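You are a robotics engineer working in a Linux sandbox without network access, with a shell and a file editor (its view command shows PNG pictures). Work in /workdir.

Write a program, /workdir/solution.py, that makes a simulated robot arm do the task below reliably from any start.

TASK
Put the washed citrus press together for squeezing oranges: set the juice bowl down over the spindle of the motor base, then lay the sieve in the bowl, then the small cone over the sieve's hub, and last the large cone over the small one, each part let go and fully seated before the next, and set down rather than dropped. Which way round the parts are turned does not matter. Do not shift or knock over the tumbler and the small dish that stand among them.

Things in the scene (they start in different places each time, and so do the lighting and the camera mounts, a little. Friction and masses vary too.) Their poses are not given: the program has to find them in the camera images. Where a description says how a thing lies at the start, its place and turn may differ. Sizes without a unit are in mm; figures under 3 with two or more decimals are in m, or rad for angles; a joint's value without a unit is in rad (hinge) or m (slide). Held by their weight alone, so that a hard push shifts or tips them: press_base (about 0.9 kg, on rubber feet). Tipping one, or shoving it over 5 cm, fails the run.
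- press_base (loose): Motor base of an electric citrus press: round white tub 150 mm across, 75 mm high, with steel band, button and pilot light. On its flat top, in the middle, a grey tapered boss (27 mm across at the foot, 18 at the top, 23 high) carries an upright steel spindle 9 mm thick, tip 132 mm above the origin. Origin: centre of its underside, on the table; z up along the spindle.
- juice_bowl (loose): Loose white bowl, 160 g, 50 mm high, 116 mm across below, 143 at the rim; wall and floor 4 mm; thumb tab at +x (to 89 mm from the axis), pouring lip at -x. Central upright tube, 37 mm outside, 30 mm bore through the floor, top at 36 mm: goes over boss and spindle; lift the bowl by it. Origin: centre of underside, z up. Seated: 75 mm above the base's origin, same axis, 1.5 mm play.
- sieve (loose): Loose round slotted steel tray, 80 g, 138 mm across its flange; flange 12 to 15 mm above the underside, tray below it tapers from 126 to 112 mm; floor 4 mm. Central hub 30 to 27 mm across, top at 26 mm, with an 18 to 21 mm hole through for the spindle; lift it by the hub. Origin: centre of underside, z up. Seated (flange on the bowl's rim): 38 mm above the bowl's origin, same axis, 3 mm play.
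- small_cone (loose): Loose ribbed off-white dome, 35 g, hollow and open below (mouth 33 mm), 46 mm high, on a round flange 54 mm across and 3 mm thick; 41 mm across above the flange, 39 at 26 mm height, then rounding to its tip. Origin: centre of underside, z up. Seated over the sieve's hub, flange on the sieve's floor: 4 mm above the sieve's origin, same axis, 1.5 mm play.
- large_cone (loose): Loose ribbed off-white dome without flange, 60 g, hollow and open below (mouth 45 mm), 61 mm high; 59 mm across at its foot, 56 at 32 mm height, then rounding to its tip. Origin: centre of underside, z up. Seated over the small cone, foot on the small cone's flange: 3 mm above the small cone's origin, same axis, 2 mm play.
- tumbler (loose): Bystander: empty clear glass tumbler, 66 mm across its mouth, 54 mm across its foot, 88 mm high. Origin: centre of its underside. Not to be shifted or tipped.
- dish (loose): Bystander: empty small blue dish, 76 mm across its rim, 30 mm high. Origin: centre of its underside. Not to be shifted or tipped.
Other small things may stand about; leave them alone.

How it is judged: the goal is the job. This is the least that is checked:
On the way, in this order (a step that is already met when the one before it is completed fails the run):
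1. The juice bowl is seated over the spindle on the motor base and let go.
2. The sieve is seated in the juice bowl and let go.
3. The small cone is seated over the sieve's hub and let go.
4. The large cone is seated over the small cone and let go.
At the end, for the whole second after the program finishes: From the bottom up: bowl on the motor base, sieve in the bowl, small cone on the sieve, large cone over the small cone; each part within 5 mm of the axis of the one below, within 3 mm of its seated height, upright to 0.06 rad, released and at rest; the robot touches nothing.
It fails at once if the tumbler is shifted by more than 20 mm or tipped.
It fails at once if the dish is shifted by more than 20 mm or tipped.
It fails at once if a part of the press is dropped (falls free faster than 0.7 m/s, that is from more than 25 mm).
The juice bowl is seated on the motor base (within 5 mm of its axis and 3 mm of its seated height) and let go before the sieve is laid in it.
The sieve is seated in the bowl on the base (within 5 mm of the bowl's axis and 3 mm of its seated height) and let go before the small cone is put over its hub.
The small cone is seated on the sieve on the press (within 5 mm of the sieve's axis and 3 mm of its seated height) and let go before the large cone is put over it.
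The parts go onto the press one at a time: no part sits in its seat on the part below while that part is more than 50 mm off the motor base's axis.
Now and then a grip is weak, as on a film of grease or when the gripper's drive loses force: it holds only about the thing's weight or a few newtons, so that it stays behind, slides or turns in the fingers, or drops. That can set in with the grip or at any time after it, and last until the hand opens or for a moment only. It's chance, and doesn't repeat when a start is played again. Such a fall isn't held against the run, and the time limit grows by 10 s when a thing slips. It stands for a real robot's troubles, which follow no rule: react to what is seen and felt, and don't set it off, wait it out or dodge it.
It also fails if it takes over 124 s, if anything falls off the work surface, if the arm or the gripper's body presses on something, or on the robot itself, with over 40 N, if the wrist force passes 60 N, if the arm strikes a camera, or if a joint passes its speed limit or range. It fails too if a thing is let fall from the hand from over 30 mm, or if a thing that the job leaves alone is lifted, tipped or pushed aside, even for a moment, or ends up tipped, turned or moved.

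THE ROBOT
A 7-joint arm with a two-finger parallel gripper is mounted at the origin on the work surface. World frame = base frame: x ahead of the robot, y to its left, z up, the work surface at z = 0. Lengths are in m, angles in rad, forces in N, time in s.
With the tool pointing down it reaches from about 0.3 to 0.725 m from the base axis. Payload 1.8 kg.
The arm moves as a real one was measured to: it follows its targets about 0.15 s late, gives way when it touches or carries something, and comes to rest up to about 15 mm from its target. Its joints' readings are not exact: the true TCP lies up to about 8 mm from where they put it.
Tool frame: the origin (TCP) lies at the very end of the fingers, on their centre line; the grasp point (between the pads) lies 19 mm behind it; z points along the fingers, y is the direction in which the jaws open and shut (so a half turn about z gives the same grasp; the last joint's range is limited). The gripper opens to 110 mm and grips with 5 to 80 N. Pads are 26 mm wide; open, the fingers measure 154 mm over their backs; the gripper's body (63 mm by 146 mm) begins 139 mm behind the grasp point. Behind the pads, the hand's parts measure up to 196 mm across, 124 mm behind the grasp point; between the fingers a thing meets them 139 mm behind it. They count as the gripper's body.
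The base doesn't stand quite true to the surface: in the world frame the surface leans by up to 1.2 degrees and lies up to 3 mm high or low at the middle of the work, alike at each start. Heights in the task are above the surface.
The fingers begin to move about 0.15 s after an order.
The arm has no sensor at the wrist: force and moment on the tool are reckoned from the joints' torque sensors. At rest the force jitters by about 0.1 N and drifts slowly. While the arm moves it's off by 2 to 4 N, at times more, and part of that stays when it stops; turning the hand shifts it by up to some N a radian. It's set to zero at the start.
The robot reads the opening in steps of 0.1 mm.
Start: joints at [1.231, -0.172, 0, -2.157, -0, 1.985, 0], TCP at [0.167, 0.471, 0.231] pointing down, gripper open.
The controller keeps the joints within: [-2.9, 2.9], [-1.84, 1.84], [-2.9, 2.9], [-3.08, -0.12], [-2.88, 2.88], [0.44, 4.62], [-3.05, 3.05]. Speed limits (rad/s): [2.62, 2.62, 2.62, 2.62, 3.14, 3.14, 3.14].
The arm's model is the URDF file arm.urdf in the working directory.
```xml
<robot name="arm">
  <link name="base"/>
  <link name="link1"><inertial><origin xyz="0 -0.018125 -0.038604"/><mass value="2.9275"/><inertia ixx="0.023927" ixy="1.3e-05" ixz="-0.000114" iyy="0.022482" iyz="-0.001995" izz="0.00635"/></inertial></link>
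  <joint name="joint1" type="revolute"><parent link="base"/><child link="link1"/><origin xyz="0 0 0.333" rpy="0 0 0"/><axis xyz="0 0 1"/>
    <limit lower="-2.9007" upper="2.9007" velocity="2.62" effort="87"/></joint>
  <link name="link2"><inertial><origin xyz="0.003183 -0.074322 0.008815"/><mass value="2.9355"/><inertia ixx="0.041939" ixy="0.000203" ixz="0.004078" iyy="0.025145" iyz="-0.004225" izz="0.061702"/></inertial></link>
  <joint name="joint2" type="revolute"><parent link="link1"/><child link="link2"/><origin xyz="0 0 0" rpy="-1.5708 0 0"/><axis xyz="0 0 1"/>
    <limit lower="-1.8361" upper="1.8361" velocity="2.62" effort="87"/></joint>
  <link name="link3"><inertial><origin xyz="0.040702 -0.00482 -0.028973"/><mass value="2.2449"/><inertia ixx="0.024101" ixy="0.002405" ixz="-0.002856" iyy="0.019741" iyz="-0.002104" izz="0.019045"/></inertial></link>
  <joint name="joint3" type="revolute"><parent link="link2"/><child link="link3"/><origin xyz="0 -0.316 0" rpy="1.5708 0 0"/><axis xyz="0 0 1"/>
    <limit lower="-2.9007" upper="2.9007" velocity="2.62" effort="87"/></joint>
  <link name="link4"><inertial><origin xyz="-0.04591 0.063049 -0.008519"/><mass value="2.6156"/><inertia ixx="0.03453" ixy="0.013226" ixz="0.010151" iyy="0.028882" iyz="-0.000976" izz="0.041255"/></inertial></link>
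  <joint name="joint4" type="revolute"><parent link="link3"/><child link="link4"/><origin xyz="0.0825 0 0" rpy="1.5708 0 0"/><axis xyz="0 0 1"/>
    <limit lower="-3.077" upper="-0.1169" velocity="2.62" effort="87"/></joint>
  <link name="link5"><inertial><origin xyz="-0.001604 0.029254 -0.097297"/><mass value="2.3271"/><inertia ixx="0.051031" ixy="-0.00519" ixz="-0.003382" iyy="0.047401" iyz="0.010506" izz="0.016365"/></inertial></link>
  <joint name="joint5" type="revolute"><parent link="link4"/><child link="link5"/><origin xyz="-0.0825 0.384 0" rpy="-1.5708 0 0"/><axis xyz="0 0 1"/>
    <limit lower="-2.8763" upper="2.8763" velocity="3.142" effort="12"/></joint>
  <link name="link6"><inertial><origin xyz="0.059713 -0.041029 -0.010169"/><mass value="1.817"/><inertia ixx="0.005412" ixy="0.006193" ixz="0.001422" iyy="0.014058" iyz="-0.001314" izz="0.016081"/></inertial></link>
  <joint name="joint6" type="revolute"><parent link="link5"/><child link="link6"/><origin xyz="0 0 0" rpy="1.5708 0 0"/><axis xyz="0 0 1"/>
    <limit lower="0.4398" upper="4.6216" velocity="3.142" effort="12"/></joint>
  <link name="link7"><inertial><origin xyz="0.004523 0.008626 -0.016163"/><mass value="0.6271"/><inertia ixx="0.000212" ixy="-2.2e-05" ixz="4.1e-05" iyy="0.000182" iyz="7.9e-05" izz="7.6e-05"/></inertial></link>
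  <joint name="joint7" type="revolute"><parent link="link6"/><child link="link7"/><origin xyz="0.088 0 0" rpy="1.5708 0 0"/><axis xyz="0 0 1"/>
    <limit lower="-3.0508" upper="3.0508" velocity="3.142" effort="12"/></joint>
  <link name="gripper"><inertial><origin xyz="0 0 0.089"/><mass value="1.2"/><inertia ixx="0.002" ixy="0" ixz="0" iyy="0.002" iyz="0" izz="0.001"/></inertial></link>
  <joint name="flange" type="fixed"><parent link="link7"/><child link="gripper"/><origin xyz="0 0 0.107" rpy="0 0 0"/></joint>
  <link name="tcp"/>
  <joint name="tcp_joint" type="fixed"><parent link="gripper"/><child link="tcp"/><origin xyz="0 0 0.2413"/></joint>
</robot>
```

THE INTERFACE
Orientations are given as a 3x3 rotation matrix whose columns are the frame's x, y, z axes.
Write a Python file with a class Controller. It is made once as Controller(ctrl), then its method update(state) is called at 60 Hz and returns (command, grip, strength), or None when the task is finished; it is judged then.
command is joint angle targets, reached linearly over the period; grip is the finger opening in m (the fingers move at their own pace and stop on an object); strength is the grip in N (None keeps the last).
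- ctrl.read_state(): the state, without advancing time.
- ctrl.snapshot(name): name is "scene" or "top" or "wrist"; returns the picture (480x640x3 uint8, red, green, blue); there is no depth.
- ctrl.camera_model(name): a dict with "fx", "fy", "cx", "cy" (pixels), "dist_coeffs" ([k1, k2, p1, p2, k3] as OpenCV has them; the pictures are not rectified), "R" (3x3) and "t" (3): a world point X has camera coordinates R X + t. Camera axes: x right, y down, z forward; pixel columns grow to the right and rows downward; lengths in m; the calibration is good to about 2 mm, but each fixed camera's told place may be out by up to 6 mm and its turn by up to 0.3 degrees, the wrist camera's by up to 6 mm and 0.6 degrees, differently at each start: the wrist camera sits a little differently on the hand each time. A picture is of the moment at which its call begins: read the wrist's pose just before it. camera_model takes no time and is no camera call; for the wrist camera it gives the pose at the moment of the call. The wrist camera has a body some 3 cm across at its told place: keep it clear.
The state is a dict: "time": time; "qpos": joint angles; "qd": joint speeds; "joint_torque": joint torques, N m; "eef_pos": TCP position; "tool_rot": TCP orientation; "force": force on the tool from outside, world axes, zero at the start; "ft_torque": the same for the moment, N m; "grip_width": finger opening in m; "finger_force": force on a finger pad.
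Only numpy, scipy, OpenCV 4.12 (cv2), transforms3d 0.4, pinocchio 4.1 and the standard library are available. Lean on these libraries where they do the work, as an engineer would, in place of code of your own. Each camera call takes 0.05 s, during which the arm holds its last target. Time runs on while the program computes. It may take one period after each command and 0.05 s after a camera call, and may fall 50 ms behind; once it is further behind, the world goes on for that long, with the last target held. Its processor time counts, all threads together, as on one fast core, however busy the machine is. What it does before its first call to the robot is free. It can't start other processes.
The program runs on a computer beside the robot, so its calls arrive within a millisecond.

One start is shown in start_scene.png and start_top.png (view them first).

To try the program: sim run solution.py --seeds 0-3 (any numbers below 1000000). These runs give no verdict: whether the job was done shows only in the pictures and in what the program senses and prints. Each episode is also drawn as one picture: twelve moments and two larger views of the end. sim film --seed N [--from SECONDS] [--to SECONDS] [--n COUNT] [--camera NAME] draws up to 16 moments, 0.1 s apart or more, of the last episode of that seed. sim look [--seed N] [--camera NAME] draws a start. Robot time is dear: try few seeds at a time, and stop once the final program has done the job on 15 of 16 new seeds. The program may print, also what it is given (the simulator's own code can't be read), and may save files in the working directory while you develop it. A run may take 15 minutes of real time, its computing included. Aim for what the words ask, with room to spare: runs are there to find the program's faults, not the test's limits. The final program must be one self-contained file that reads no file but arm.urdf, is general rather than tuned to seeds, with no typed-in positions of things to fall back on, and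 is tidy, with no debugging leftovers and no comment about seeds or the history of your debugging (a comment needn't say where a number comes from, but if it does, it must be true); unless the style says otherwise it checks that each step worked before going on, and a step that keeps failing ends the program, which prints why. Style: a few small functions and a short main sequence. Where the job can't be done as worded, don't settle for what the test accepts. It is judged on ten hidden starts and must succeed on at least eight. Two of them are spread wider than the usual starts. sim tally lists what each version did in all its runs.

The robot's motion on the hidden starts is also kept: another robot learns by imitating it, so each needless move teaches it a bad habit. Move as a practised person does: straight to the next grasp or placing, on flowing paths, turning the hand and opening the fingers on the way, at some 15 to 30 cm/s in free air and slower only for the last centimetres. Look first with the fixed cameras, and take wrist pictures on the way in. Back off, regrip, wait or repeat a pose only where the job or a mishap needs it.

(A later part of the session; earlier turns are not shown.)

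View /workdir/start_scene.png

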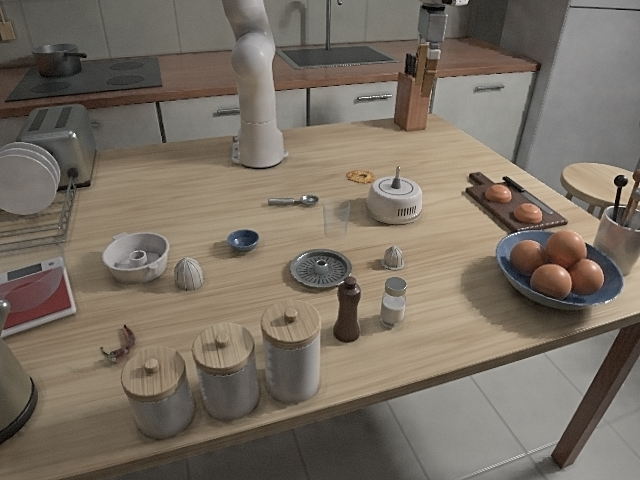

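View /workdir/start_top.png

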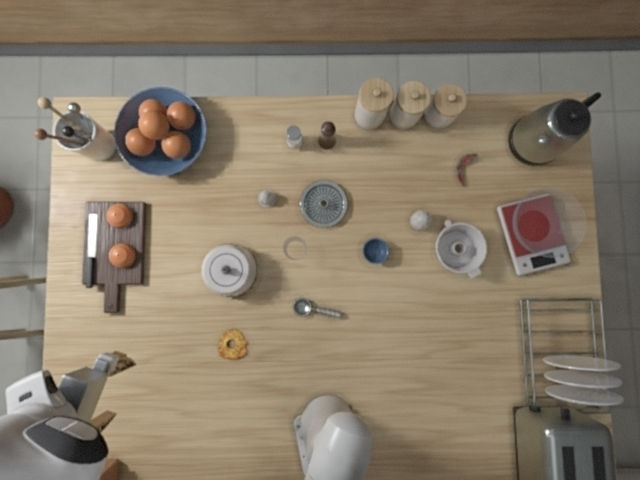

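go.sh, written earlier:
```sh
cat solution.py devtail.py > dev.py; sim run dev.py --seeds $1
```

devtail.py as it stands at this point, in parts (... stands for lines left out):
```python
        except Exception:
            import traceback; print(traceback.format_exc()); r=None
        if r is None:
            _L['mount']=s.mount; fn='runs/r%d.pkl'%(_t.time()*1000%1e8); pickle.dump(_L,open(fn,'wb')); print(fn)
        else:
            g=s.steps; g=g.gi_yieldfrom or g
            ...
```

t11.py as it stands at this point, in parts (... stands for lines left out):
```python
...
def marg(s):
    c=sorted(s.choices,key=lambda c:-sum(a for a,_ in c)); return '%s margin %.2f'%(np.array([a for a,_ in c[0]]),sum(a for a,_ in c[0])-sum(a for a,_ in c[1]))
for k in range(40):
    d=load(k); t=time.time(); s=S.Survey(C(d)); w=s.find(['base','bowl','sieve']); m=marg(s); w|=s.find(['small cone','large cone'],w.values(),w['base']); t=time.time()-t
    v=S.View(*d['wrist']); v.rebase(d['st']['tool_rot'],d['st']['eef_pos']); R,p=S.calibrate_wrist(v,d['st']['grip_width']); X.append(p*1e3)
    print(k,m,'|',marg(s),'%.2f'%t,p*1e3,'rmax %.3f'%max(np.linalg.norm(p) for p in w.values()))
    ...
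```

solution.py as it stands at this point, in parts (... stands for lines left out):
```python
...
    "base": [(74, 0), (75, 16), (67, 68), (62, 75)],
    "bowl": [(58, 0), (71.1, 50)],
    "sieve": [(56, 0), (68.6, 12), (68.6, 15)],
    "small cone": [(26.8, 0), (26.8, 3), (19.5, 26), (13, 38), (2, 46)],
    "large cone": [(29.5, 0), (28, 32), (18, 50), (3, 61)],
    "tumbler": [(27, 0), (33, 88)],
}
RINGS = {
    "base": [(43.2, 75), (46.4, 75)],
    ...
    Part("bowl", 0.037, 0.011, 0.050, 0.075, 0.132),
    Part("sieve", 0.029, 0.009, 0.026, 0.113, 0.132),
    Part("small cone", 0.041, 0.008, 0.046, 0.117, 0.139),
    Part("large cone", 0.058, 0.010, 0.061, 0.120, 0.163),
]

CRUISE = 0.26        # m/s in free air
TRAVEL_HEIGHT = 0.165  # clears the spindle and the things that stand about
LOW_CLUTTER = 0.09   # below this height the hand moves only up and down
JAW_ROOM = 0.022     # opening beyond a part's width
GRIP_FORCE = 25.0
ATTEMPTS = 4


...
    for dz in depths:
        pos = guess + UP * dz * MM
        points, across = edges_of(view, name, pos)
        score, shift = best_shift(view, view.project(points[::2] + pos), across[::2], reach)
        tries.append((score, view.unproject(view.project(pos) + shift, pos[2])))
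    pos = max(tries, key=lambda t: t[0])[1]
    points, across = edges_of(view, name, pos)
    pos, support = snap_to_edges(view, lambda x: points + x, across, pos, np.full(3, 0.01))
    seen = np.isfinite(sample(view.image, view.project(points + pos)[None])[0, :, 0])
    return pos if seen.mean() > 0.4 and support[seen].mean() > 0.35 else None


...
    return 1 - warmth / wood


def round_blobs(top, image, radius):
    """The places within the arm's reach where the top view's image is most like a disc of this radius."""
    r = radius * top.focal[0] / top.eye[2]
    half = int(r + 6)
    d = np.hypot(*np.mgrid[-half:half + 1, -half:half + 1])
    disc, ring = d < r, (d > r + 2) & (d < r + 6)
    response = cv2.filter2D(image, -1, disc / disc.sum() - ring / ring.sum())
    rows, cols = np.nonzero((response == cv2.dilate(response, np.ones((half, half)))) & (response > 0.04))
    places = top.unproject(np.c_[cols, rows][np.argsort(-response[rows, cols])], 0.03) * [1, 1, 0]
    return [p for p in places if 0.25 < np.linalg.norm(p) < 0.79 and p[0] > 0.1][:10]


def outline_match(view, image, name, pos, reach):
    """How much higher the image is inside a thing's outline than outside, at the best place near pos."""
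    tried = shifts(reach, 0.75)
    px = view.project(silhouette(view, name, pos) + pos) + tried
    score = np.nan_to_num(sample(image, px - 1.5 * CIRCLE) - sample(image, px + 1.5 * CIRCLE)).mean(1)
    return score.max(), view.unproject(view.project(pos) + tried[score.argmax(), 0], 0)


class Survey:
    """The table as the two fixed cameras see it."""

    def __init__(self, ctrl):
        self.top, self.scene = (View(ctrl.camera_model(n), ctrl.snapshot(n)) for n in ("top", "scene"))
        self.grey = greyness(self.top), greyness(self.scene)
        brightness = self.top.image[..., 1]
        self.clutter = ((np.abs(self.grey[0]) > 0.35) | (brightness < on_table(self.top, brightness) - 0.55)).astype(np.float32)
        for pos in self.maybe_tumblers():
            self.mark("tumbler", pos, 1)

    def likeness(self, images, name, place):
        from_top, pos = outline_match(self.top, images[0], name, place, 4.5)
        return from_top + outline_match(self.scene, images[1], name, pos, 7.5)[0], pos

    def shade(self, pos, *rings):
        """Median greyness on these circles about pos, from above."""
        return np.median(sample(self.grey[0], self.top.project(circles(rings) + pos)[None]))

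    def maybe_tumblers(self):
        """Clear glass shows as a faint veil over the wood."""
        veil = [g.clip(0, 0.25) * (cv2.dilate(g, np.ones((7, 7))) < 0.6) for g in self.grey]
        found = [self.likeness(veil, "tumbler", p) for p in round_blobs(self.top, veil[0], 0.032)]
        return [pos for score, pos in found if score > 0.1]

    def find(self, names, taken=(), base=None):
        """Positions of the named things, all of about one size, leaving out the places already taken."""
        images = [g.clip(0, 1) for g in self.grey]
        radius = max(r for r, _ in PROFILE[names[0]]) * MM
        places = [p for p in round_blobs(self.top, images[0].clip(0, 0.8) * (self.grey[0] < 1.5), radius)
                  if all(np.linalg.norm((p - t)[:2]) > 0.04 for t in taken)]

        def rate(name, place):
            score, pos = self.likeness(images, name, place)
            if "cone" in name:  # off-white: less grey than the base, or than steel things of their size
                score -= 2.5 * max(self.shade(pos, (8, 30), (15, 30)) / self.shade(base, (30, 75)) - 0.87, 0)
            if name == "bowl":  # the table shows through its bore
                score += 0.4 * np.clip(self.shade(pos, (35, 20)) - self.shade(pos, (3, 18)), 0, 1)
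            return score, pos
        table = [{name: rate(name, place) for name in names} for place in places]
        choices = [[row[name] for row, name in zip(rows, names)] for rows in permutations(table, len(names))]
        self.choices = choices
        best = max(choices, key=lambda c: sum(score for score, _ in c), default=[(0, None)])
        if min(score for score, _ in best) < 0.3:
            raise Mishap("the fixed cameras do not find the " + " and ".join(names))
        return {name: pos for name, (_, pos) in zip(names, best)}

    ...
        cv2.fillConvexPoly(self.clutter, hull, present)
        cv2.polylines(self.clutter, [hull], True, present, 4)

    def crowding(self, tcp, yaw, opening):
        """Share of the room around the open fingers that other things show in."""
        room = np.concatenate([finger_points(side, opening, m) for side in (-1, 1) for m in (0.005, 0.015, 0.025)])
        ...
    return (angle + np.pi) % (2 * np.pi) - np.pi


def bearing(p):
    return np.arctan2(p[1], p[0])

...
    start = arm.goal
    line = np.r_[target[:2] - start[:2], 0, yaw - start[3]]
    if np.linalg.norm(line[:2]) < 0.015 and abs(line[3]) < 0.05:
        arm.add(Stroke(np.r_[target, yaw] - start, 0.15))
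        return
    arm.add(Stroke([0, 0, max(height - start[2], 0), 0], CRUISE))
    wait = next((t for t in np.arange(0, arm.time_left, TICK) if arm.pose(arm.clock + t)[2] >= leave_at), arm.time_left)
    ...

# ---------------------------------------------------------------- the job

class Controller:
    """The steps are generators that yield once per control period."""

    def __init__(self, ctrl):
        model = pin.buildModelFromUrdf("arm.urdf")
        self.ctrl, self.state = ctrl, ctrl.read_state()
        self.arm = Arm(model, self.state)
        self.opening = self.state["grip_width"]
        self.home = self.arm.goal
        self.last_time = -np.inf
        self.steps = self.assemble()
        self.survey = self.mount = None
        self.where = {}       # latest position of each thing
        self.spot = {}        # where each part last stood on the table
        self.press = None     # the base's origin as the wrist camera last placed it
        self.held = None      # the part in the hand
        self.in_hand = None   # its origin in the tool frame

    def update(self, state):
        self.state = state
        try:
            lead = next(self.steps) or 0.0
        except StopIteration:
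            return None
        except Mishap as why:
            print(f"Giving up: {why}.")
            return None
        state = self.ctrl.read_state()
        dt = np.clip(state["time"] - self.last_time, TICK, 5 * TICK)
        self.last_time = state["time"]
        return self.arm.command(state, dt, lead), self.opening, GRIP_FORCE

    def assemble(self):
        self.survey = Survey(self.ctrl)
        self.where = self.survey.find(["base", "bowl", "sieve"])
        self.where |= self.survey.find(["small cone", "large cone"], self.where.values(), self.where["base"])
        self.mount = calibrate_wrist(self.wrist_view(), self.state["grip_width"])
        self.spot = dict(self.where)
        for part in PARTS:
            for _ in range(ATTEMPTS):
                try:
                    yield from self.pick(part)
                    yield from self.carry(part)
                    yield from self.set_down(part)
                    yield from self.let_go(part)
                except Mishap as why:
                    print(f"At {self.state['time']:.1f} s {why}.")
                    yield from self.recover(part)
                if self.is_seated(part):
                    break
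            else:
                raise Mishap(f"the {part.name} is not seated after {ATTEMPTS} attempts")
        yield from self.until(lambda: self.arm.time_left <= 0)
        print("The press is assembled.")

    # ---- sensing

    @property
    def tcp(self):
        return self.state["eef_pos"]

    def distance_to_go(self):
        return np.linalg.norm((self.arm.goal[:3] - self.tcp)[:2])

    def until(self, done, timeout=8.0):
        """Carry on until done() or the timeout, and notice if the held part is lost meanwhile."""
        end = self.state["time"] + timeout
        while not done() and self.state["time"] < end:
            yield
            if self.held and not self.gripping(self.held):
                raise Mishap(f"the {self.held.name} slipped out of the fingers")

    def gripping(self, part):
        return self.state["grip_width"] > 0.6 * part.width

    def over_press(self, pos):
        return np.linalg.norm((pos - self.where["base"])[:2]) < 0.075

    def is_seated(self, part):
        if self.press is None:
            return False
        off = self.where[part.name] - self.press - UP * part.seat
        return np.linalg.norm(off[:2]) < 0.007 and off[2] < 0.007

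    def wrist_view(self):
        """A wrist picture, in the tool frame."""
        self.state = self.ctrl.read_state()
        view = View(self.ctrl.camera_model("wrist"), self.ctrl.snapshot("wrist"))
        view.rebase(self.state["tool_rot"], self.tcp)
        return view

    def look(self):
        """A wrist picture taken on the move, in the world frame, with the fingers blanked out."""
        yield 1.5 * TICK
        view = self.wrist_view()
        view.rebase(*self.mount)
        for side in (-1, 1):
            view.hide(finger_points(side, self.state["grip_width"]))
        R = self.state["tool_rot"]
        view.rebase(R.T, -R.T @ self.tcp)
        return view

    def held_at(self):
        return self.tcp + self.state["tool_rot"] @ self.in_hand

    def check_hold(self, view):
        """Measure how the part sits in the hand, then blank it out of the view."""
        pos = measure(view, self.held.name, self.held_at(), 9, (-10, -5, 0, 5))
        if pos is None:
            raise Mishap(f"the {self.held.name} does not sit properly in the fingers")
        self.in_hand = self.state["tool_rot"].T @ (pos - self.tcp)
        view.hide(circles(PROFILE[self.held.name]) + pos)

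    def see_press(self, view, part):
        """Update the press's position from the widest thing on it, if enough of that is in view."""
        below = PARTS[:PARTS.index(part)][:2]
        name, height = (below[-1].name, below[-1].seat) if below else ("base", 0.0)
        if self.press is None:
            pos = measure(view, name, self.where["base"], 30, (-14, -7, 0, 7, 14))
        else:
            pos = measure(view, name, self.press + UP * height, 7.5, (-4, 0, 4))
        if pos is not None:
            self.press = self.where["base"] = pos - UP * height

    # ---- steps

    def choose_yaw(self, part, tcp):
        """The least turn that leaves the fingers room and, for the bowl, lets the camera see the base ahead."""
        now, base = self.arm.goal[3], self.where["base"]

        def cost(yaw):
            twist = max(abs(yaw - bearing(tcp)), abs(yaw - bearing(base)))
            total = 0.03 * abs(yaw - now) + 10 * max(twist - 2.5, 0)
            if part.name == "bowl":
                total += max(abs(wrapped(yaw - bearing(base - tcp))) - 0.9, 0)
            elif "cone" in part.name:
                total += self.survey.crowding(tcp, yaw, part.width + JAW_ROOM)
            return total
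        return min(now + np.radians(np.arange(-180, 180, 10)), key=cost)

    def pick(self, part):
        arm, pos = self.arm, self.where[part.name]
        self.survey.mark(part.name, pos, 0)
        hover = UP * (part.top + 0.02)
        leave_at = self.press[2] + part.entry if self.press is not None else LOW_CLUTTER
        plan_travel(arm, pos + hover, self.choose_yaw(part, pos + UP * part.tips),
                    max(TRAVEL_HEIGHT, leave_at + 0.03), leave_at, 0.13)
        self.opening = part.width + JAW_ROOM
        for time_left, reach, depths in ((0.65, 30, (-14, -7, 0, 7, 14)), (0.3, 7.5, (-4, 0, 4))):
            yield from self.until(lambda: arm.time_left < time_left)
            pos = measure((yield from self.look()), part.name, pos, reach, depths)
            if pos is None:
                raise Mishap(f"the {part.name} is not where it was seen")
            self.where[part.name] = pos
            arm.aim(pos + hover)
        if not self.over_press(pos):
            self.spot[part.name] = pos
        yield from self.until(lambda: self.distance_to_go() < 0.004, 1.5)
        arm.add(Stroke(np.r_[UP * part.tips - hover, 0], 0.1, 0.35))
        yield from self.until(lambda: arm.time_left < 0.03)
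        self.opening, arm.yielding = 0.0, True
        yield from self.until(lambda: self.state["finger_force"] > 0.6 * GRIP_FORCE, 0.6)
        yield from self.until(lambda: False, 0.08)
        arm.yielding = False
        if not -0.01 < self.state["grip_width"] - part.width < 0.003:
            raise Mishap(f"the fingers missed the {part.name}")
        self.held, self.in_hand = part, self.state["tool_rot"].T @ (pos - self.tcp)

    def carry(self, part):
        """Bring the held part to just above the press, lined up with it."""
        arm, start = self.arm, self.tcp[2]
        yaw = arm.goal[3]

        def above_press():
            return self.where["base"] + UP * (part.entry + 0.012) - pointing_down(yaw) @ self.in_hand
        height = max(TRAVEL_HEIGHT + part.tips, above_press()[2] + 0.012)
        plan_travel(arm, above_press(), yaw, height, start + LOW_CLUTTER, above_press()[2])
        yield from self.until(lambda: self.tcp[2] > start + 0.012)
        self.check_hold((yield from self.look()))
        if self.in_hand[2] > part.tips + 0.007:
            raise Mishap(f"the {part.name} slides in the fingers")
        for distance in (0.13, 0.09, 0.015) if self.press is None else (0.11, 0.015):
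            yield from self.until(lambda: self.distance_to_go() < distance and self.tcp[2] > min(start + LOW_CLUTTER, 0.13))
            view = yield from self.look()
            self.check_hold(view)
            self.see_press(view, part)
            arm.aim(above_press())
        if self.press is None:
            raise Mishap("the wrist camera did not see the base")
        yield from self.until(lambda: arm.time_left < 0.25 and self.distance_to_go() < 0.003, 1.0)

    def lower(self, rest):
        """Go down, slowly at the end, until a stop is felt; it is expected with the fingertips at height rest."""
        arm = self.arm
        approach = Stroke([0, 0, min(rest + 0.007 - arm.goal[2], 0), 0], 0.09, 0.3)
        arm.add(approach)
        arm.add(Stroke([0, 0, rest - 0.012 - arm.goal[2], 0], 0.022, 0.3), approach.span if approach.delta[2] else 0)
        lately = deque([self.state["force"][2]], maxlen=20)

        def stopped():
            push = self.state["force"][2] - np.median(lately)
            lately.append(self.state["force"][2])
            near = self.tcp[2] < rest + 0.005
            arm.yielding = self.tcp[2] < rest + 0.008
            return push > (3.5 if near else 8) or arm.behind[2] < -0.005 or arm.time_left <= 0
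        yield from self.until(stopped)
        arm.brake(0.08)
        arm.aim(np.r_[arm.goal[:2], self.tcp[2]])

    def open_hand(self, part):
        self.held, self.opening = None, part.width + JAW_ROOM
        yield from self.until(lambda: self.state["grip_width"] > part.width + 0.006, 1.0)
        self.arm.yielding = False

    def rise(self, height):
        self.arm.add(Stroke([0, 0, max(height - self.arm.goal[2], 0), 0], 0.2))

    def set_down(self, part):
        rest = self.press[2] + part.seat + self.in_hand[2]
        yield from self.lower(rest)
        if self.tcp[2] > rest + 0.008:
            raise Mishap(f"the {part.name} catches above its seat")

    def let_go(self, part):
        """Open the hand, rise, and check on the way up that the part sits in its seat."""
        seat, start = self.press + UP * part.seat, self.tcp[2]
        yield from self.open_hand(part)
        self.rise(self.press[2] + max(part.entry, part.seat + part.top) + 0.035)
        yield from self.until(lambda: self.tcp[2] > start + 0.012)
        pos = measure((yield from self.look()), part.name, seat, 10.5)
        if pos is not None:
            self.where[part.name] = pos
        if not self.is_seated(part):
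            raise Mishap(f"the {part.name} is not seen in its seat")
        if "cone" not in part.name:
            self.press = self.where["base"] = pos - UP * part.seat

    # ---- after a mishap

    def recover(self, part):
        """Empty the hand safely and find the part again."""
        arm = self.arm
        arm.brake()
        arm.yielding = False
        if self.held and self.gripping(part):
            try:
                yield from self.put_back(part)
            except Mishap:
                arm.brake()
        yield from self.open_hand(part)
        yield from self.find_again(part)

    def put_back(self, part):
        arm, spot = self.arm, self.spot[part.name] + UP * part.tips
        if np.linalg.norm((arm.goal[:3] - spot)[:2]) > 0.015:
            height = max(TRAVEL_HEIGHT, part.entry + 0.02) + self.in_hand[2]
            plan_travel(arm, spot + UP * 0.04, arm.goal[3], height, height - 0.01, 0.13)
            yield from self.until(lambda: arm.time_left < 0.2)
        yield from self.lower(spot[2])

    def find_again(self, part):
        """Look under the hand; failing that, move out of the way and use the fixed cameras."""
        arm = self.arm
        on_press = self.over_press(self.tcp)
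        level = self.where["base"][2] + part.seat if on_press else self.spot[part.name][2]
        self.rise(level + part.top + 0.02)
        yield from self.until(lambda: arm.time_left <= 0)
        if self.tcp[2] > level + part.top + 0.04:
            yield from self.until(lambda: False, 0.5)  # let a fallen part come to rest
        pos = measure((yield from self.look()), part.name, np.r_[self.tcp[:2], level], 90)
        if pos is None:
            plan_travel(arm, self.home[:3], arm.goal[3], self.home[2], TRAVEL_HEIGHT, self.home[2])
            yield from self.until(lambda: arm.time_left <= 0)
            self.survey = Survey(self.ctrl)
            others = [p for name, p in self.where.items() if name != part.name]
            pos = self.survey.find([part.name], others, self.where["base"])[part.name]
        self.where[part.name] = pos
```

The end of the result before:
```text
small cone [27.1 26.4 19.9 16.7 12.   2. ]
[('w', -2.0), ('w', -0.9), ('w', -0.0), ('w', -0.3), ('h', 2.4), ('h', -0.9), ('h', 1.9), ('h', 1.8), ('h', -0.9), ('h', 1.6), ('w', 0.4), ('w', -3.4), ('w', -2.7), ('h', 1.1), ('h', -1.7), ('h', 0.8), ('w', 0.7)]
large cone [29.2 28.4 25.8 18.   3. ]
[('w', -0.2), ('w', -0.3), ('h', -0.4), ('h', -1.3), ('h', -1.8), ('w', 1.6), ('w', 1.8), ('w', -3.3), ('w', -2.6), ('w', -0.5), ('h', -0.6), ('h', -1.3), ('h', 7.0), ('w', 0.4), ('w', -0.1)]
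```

```bash
cd /workdir; cat > t15.py <<'E'
import pickle,numpy as np,pinocchio as pin,sys,glob
from scipy.optimize import least_squares
np.set_printoptions(precision=1,suppress=True,linewidth=170)
M=pin.buildModelFromUrdf('arm.urdf'); D=M.createData(); F=M.getFrameId('tcp')
def fk(q): pin.framesForwardKinematics(M,D,q); return D.oMf[F].copy()
for f in sys.argv[1:]:
    L=pickle.load(open(f,'rb')); G={}; t=np.array([l[0]['time'] for l in L['log']]); seenp=set()
    for m in L['meas']:
        if m['pos'] is None: continue
        st=L['pics'][m['pic']][0]; ph=L['log'][min(np.searchsorted(t,st['time']),len(t)-1)][4]; loc=st['tool_rot'].T@(m['x']-st['eef_pos'])
        if st['finger_force']>2 and np.linalg.norm(loc)<.03: continue
        key=(m['name'],m['x'][2]>.05)
        G.setdefault(key,[]).append((st['qpos'],loc))
    G={k:v for k,v in G.items() if len(v)>1}
    def res(p):
        R=[]; 
        for v in G.values():
            X=np.array([fk(q+p[:7]*1e-3).act(pin.exp3(p[7:10]*1e-3)@l+p[10:]*1e-3) for q,l in v])*1e3; R.append(((X-X.mean(0))*[1,1,.25]).ravel())
        return np.concatenate(R+[p[:7]/15*.4,p[7:10]/4*.4,p[10:]/1*.4])
    r=least_squares(res,np.zeros(13),loss='soft_l1',f_scale=.7); print(f,r.x,res(r.x*0)[:-13].std().round(2),r.fun[:-13].std().round(2))
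E
python t15.py runs/*
```

```text
runs/r24173666.pkl [-0.  -4.6 -5.3  9.9 14.2 -2.8  3.8 -0.5 -0.5  0.3 -0.   0.   0. ] 0.59 0.13
runs/r24507595.pkl [ -0.5   4.9  -3.1 -11.8  23.8  -4.    1.5  -0.4   0.6   0.1  -0.    0.   -0. ] 0.72 0.55
runs/r24512381.pkl [ 0.2 -8.6 -8.8  3.7 10.9 -0.4 14.7 -1.7 -0.4  0.9 -0.  -0.  -0. ] 0.61 0.29
runs/r24523608.pkl [ -1.5 -32.5   1.    0.3  10.7  -5.6   0.7   0.8  -7.9   0.    0.1  -0.   -0. ] 0.72 0.57
```

```bash
cd /workdir; python - <<'E'
s=open('solution.py').read()
def rep(a,b):
    global s
    assert a in s,a
    s=s.replace(a,b)
rep('[(26.8, 0), (26.8, 3), (19.5, 26), (13, 38), (2, 46)]','[(27, 0), (26.7, 3), (19.9, 26), (16.7, 33), (12, 39), (2, 46)]')
rep('[(29.5, 0), (28, 32), (18, 50), (3, 61)]','[(29.2, 0), (28.4, 32), (25.8, 42), (18, 50), (3, 61)]')
rep('    "tumbler": [(27, 0), (33, 88)],\n','')
rep('''        score, shift = best_shift(view, view.project(points[::2] + pos), across[::2], reach)
''','''        few = slice(None, None, len(points) // len(CIRCLE))
        score, shift = best_shift(view, view.project(points[few] + pos), across[few], reach)
''')
rep('''    pos, support = snap_to_edges(view, lambda x: points + x, across, pos, np.full(3, 0.01))
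''','''    spread = np.array([0.01, 0.01, 0.01 if len(depths) > 1 else 0.0002])
    pos, support = snap_to_edges(view, lambda x: points + x, across, pos, spread)
''')
rep("seen.mean() > 0.4 and support[seen].mean() > 0.35","seen.mean() > 0.3 and support[seen].mean() > 0.33")
a=s.index("class Survey:"); b=s.index("    def crowding")
s=s[:a]+'''class Survey:
    """The table as the two fixed cameras see it."""

    def __init__(self, ctrl):
        self.top, self.scene = (View(ctrl.camera_model(n), ctrl.snapshot(n)) for n in ("top", "scene"))
        self.top_grey, self.scene_grey = greyness(self.top), greyness(self.scene)
        # Clutter is whatever is not bare table; the clear tumbler shows only as a faint grey ring.
        brightness = self.top.image[..., 1]
        things = (self.top_grey > 0.13) | (self.top_grey < -0.35) | (brightness < on_table(self.top, brightness) - 0.55)
        self.clutter = cv2.morphologyEx(things.astype(np.float32), cv2.MORPH_CLOSE, np.ones((9, 9)))

    def shade(self, pos, *rings):
        """Median greyness on these circles about pos, from above."""
        return np.median(sample(self.top_grey, self.top.project(circles(rings) + pos)[None]))

    def rate(self, name, place, base):
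        """How much the blob at this place looks like the named thing, and the thing's position if it is."""
        score, pos = outline_match(self.top, self.top_grey, name, place, 4.5)
        score += outline_match(self.scene, self.scene_grey, name, pos, 7.5)[0]
        if "cone" in name:  # off-white: less grey than the base, unlike steel things of that size
            score -= 2.5 * max(self.shade(pos, (8, 30), (15, 30)) / self.shade(base, (30, 75)) - 0.87, 0)
        if name == "bowl":  # the table shows through its bore
            score += 0.4 * np.clip(self.shade(pos, (35, 20)) - self.shade(pos, (3, 18)), 0, 1)
        return score, pos

    def find(self, names, known):
        """Positions of the named things, all of about one size, away from the things already known."""
        radius = max(r for r, _ in PROFILE[names[0]]) * MM
        places = [p for p in round_blobs(self.top, self.top_grey, radius)
                  if all(np.linalg.norm((p - k)[:2]) > 0.04 for k in known.values())]
        table = [{name: self.rate(name, place, known.get("base")) for name in names} for place in places]
        choices = [[row[name] for row, name in zip(rows, names)] for rows in permutations(table, len(names))]
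        self.choices = choices
        best = max(choices, key=lambda c: sum(score for score, _ in c), default=[(0, None)])
        if min(score for score, _ in best) < 0.3:
            raise Mishap("the fixed cameras do not find the " + " and ".join(names))
        return {name: pos for name, (_, pos) in zip(names, best)}

    def forget(self, name, pos):
        """Take a thing off the clutter map."""
        hull = cv2.convexHull(self.top.project(circles(PROFILE[name]) + pos).astype(np.int32))
        cv2.fillConvexPoly(self.clutter, hull, 0)
        cv2.polylines(self.clutter, [hull], True, 0, 7)

'''+s[b:]
rep('''def round_blobs(top, image, radius):
    """The places within the arm's reach where the top view's image is most like a disc of this radius."""''','''def round_blobs(top, grey, radius):
    """The places within the arm's reach that look most like a grey disc of this radius from above."""''')
rep("cv2.filter2D(image, -1,","cv2.filter2D(grey.clip(0, 0.8) * (grey < 1.5), -1,")
rep("(response > 0.04)","(response > 0.1)")
rep('''def outline_match(view, image, name, pos, reach):
    """How much higher the image is inside a thing's outline than outside, at the best place near pos."""''','''def outline_match(view, grey, name, pos, reach):
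    """How well a thing's outline parts grey from wood, at the best place near pos."""''')
rep('''    score = np.nan_to_num(sample(image, px - 1.5 * CIRCLE) - sample(image, px + 1.5 * CIRCLE)).mean(1)
''','''    inside, outside = (sample(grey, px + d * CIRCLE).clip(0, 1) for d in (-1.5, 1.5))
    score = np.nan_to_num(inside - outside).mean(1)
''')
rep('''        arm.add(Stroke(np.r_[target, yaw] - start, 0.15))
''','''        arm.add(Stroke(np.r_[target, yaw] - start, 0.15, 0.3))
''')
s=s[:s.index("class Controller:")]+'''class Controller:
    """The steps are generators that yield once per control period."""

    def __init__(self, ctrl):
        model = pin.buildModelFromUrdf("arm.urdf")
        self.ctrl, self.state = ctrl, ctrl.read_state()
        self.arm = Arm(model, self.state)
        self.home = self.arm.goal
        self.opening = self.state["grip_width"]
        self.last_time = -np.inf
        self.survey = self.mount = None
        self.surveyed = {}    # each thing's position by the fixed cameras
        self.where = {}       # its latest known position
        self.spot = {}        # where each part last stood on the table
        self.base_seen = False
        self.held = None      # the part in the hand
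        self.in_hand = None   # its origin in the tool frame
        self.steps = self.assemble()

    def update(self, state):
        self.state = state
        try:
            lead = next(self.steps) or 0.0
        except StopIteration:
            return None
        except Mishap as why:
            print(f"Giving up: {why}.")
            return None
        state = self.ctrl.read_state()
        dt = np.clip(state["time"] - self.last_time, TICK, 5 * TICK)
        self.last_time = state["time"]
        return self.arm.command(state, dt, lead), self.opening, GRIP_FORCE

    def assemble(self):
        self.look_around()
        for part in PARTS:
            for _ in range(ATTEMPTS):
                try:
                    yield from self.approach(part)
                    yield from self.grip(part)
                    yield from self.carry(part)
                    yield from self.set_down(part)
                    yield from self.let_go(part)
                except Mishap as why:
                    print(f"At {self.state['time']:.1f} s {why}.")
                    yield from self.recover(part)
                if self.is_seated(part):
                    break
            else:
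                raise Mishap(f"the {part.name} is not seated after {ATTEMPTS} attempts")
        yield from self.move_until()
        print("The press is assembled.")

    # ---- sensing

    @property
    def tcp(self):
        return self.state["eef_pos"]

    @property
    def base(self):
        return self.where["base"]

    def distance_to_go(self):
        return apart(self.arm.goal, self.tcp)

    def gripping(self, part):
        return self.state["grip_width"] > 0.6 * part.width

    def grip_is_weak(self):
        return self.state["finger_force"] < 0.5 * GRIP_FORCE

    def is_seated(self, part):
        pos, seat = self.where[part.name], self.base + UP * part.seat
        return apart(pos, seat) < 0.007 and abs(pos[2] - seat[2]) < 0.008

    def wait_until(self, done, timeout):
        """Carry on until done() or the timeout, and notice if the held part is lost meanwhile."""
        end = self.state["time"] + timeout
        while not done() and self.state["time"] < end:
            yield
            if self.held and not self.gripping(self.held):
                raise Mishap(f"the {self.held.name} slipped out of the fingers")

    def move_until(self, done=lambda: False):
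        """Carry on until done() or the end of the planned motion."""
        yield from self.wait_until(lambda: done() or self.arm.time_left <= 0, np.inf)

    def look_around(self):
        self.survey = Survey(self.ctrl)
        self.surveyed = self.survey.find(["base", "bowl", "sieve"], {})
        self.surveyed |= self.survey.find(["small cone", "large cone"], self.surveyed)
        self.where, self.spot = dict(self.surveyed), dict(self.surveyed)
        self.mount = calibrate_wrist(self.wrist_view(), self.state["grip_width"])

    def wrist_view(self):
        """A wrist picture, in the tool frame."""
        self.state = self.ctrl.read_state()
        view = View(self.ctrl.camera_model("wrist"), self.ctrl.snapshot("wrist"))
        view.rebase(self.state["tool_rot"], self.tcp)
        return view

    def look(self):
        """A wrist picture taken on the move, in the world frame, with the fingers blanked out."""
        yield 1.5 * TICK
        view = self.wrist_view()
        view.rebase(*self.mount)
        for side in (-1, 1):
            view.hide(finger_points(side, self.state["grip_width"]))
        R = self.state["tool_rot"]
        view.rebase(R.T, -R.T @ self.tcp)
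        return view

    def held_at(self):
        return self.tcp + self.state["tool_rot"] @ self.in_hand

    def check_hold(self, view):
        """Measure how the part sits in the hand."""
        pos = measure(view, self.held.name, self.held_at(), 9, (-12, -8, -4, 0, 4))
        if pos is not None:
            self.in_hand = self.state["tool_rot"].T @ (pos - self.tcp)
        elif self.grip_is_weak():
            raise Mishap(f"the {self.held.name} has turned in the fingers")

    def see_press(self, view, name, height):
        """Update the base's position from the named thing on the press, if enough of it shows past the held part."""
        view.hide(circles(PROFILE[self.held.name]) + self.held_at())
        search = FAR if not self.base_seen else NEAR if name == "base" else (7.5, (0,))
        pos = measure(view, name, self.base + UP * height, *search)
        if pos is not None:
            self.where["base"], self.base_seen = pos - UP * height, True

    # ---- steps

    def choose_yaw(self, part):
        """The least turn that leaves the fingers room and, for the bowl, lets the camera see the base ahead."""
        now, pos = self.arm.goal[3], self.where[part.name]
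        self.survey.forget(part.name, self.surveyed[part.name])

        def cost(yaw):
            twist = max(abs(yaw - bearing(pos)), abs(yaw - bearing(self.base)))
            total = 0.04 * abs(yaw - now) + 10 * max(twist - 2.5, 0)
            if part.name == "bowl" and not self.base_seen:
                total += max(abs(wrapped(yaw - bearing(self.base - pos))) - 0.9, 0)
            elif "cone" in part.name:
                total += self.survey.crowding(self.surveyed[part.name] + UP * part.tips, yaw, part.width + JAW_ROOM)
            return total
        return min(now + np.radians(np.arange(-180, 180, 10)), key=cost)

    def approach(self, part):
        """Bring the open hand to just above the part, measuring the part on the way in."""
        arm, pos = self.arm, self.where[part.name]
        hover = UP * (part.top + 0.02)
        if apart(pos, self.tcp) < 0.006 and self.tcp[2] < (pos + hover)[2] + 0.03:
            arm.aim(np.r_[pos[:2], arm.goal[2]])
            return
        leave_at = max(LOW_CLUTTER, pos[2] + part.top)
        if apart(self.tcp, self.base) < PRESS_RADIUS:
            leave_at = self.base[2] + part.entry
        height = max(TRAVEL_HEIGHT, leave_at + 0.03, (pos + hover)[2])
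        plan_travel(arm, pos + hover, self.choose_yaw(part), height, leave_at, 0.13)
        self.opening = part.width + JAW_ROOM
        for due, search in ((lambda: self.distance_to_go() < 0.02, FAR), (lambda: self.tcp[2] < arm.goal[2] + 0.04, NEAR)):
            yield from self.move_until(due)
            pos = measure((yield from self.look()), part.name, pos, *search)
            if pos is None:
                raise Mishap(f"the {part.name} is not where it was seen")
            arm.aim(pos + hover)
        if not self.base_seen:  # the fixed cameras are out by much the same for everything
            offset = (pos - self.surveyed[part.name]) * [1, 1, 0]
            self.where = {name: p + offset for name, p in self.surveyed.items()}
        self.where[part.name] = pos

    def grip(self, part):
        arm, pos = self.arm, self.where[part.name]
        if apart(pos, self.base) > PRESS_RADIUS:
            self.spot[part.name] = pos
        yield from self.wait_until(lambda: self.distance_to_go() < 0.004, 1.5)
        arm.add(Stroke([0, 0, pos[2] + part.tips - arm.goal[2], 0], 0.12, 0.4))
        yield from self.move_until(lambda: arm.time_left < 0.06)
        self.opening, arm.yielding = 0.0, True
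        yield from self.wait_until(lambda: not self.grip_is_weak(), 0.6)
        yield from self.wait_until(lambda: False, 0.04)
        arm.yielding = False
        if not -0.01 < self.state["grip_width"] - part.width < 0.003:
            raise Mishap(f"the fingers missed the {part.name}")
        self.held, self.in_hand = part, self.state["tool_rot"].T @ (pos - self.tcp)

    def carry(self, part):
        """Bring the held part to just above the press, lined up with it."""
        arm, start, yaw = self.arm, self.tcp[2], self.arm.goal[3]

        def above_press():
            return self.base + UP * (part.entry + 0.014) - pointing_down(yaw) @ self.in_hand

        def within(distance):
            return self.move_until(lambda: self.distance_to_go() < distance and self.tcp[2] > 0.11)

        height = max(TRAVEL_HEIGHT + part.tips, above_press()[2] + 0.012)
        plan_travel(arm, above_press(), yaw, height, start + LOW_CLUTTER, above_press()[2])
        yield from self.move_until(lambda: self.tcp[2] > start + 0.012 or self.grip_is_weak())
        if not self.grip_is_weak():
            self.check_hold((yield from self.look()))
        if self.grip_is_weak() or self.in_hand[2] > part.tips + 0.007:
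            raise Mishap(f"the {part.name} slides in the fingers")
        for distance in (0.13, 0.09) if part.name == "bowl" else (0.1,):
            yield from within(distance)
            view = yield from self.look()
            self.check_hold(view)
            if part.name == "bowl":
                self.see_press(view, "base", 0.0)
            arm.aim(above_press())
        if not self.base_seen:
            raise Mishap("the wrist camera does not see the base")
        if "cone" in part.name:
            yield from within(0.02)
            self.see_press((yield from self.look()), SIEVE.name, SIEVE.seat)
            arm.aim(above_press())
        yield from self.move_until(lambda: arm.time_left < 0.3)
        yield from self.wait_until(lambda: self.distance_to_go() < 0.003, 1.0)

    def lower(self, rest, beyond):
        """Go down, slowly at the end, until a stop is felt; it is expected with the fingertips at height rest."""
        arm = self.arm
        brisk = Stroke([0, 0, min(rest + 0.008 - arm.goal[2], 0), 0], 0.09, 0.3)
        arm.add(brisk)
        arm.add(Stroke([0, 0, rest - beyond - arm.goal[2], 0], 0.025, 0.3), brisk.span if brisk.delta[2] else 0)
        lately = deque([self.state["force"][2]], maxlen=20)

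        def stopped():
            push = self.state["force"][2] - np.median(lately)
            lately.append(self.state["force"][2])
            arm.yielding = self.tcp[2] < rest + 0.007
            return push > (3.5 if arm.yielding else 8) or arm.behind[2] < -0.005
        yield from self.move_until(stopped)
        arm.brake(0.08)
        arm.aim(np.r_[arm.goal[:2], self.tcp[2]])

    def set_down(self, part):
        rest = self.base[2] + part.seat + self.in_hand[2]
        yield from self.lower(rest, 0.012)
        if self.tcp[2] > rest + 0.01:
            raise Mishap(f"the {part.name} catches above its seat")

    def open_hand(self, part):
        self.held, self.opening = None, part.width + JAW_ROOM
        yield from self.wait_until(lambda: self.state["grip_width"] > part.width + 0.006, 1.0)
        self.arm.yielding = False

    def rise(self, height):
        if height > self.arm.goal[2]:
            self.arm.add(Stroke([0, 0, height - self.arm.goal[2], 0], 0.2))

    def let_go(self, part):
        """Open the hand, rise, and check on the way up that the part sits in its seat."""
        start = self.tcp[2]
        yield from self.open_hand(part)
        self.rise(self.base[2] + max(part.entry, part.seat + part.top) + 0.035)
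        yield from self.move_until(lambda: self.tcp[2] > start + 0.012)
        pos = measure((yield from self.look()), part.name, self.base + UP * part.seat, 10.5)
        if pos is not None:
            self.where[part.name] = pos
        if not self.is_seated(part):
            raise Mishap(f"the {part.name} is not seen in its seat")
        if "cone" not in part.name:
            self.where["base"] = pos - UP * part.seat

    # ---- after a mishap

    def recover(self, part):
        """Empty the hand safely and find the part again."""
        self.arm.brake()
        self.arm.yielding = False
        if self.held and self.gripping(part):
            try:
                yield from self.put_back(part)
            except Mishap as why:
                print(f"At {self.state['time']:.1f} s {why}.")
                self.arm.brake()
        yield from self.open_hand(part)
        yield from self.find_again(part)

    def put_back(self, part):
        arm, spot = self.arm, self.spot[part.name] + UP * part.tips
        if apart(arm.goal, spot) > 0.015:
            height = max(TRAVEL_HEIGHT, part.entry + 0.02) + self.in_hand[2]
            plan_travel(arm, spot + UP * 0.04, arm.goal[3], height, height - 0.01, 0.13)
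            yield from self.move_until(lambda: arm.time_left < 0.2)
        yield from self.lower(spot[2], 0.002)

    def find_again(self, part):
        """Look under the hand; failing that, move out of the way and use the fixed cameras."""
        arm = self.arm
        level = self.base[2] + part.seat if apart(self.tcp, self.base) < PRESS_RADIUS else self.spot[part.name][2]
        yield from self.move_until()
        if self.tcp[2] > level + part.top + 0.03:
            yield from self.wait_until(lambda: False, 0.4)  # let a fallen part come to rest
        reach = 24 if self.tcp[2] < level + part.top else 90
        pos = measure((yield from self.look()), part.name, np.r_[self.tcp[:2], level], reach)
        if pos is None:
            height = max(self.home[2], arm.goal[2])
            plan_travel(arm, self.home[:3], self.home[3], height, height - 0.03, height)
            yield from self.move_until()
            self.survey = Survey(self.ctrl)
            others = {name: p for name, p in self.where.items() if name != part.name}
            pos = self.surveyed[part.name] = self.survey.find([part.name], others)[part.name]
        else:
            self.surveyed[part.name] = self.surveyed[part.name] + (pos - self.spot[part.name]) * [1, 1, 0]
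        self.where[part.name] = pos
'''
rep('''def bearing(p):''','''def apart(a, b):
    """Horizontal distance."""
    return np.hypot(a[0] - b[0], a[1] - b[1])


def bearing(p):''')
rep("np.linalg.norm((p - k)[:2]) > 0.04","apart(p, k) > 0.04")
rep('''0.120, 0.163),
]
''','''0.120, 0.163),
]
SIEVE = PARTS[1]
PRESS_RADIUS = 0.075
''')
rep('''ATTEMPTS = 4
''','''ATTEMPTS = 4

# How widely the wrist picture is searched: reach in pixels, and heights to try in mm.
FAR = 42, (-14, -7, 0, 7, 14)
NEAR = 7.5, (-4, 0, 4)
''')
rep("ATTEMPTS = 4","ATTEMPTS = 5")
open('solution.py','w').write(s)
d=open('devtail.py').read()
d=d.replace("            _L['mount']","            s.ctrl.snapshot('top'); s.ctrl.snapshot('scene'); _L['mount']")
open('devtail.py','w').write(d)
E
sed -i "s/'sieve'\])/'sieve'],{})/; s/w.values(),w\['base'\]/w/" t11.py; python t11.py | tail -3; cp a.png c.png;  sh go.sh 1,3-5
```

View /workdir/c.png

```text
38 [0.64 1.12 0.98] margin 0.37 | [0.85 0.56] margin 0.19 0.10 [-3.69  1.63 -2.41] rmax 0.692
39 [0.76 1.15 1.19] margin 0.46 | [0.88 0.69] margin 0.37 0.10 [ 1.11  3.13 -0.73] rmax 0.687
[-1.66  0.46 -0.95] [2.84 2.42 2.15]
seed 1: ran (33.49 s, 0.06 s of it while the program computed)
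  peaks (forces smoothed over 0.04 s; joint_speed as a share of its limit): {'wrist_N': 4.68, 'joint_speed': 0.33}
  printed:
    The press is assembled.
    runs/r24811668.pkl
seed 3: ran (34.8 s, 0.13 s of it while the program computed)
  peaks (forces smoothed over 0.04 s; joint_speed as a share of its limit): {'wrist_N': 16.19, 'joint_speed': 0.33}
  printed:
    At 11.2 s the bowl is not seen in its seat.
    At 26.4 s the large cone slides in the fingers.
    The press is assembled.
    runs/r24856023.pkl
seed 4: ran (30.07 s, 0.06 s of it while the program computed)
  peaks (forces smoothed over 0.04 s; joint_speed as a share of its limit): {'wrist_N': 4.21, 'joint_speed': 0.41}
  printed:
    The press is assembled.
    runs/r24806366.pkl
seed 5: ran (30.28 s, 0.07 s of it while the program computed)
  peaks (forces smoothed over 0.04 s; joint_speed as a share of its limit): {'wrist_N': 5.97, 'joint_speed': 0.36}
  printed:
    The press is assembled.
    runs/r24810591.pkl
seed 1 drawn, picture: /workdir/pics/film_49_1.png
seed 3 drawn, picture: /workdir/pics/film_49_3.png
seed 4 drawn, picture: /workdir/pics/film_49_4.png
seed 5 drawn, picture: /workdir/pics/film_49_5.png
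4 run
```

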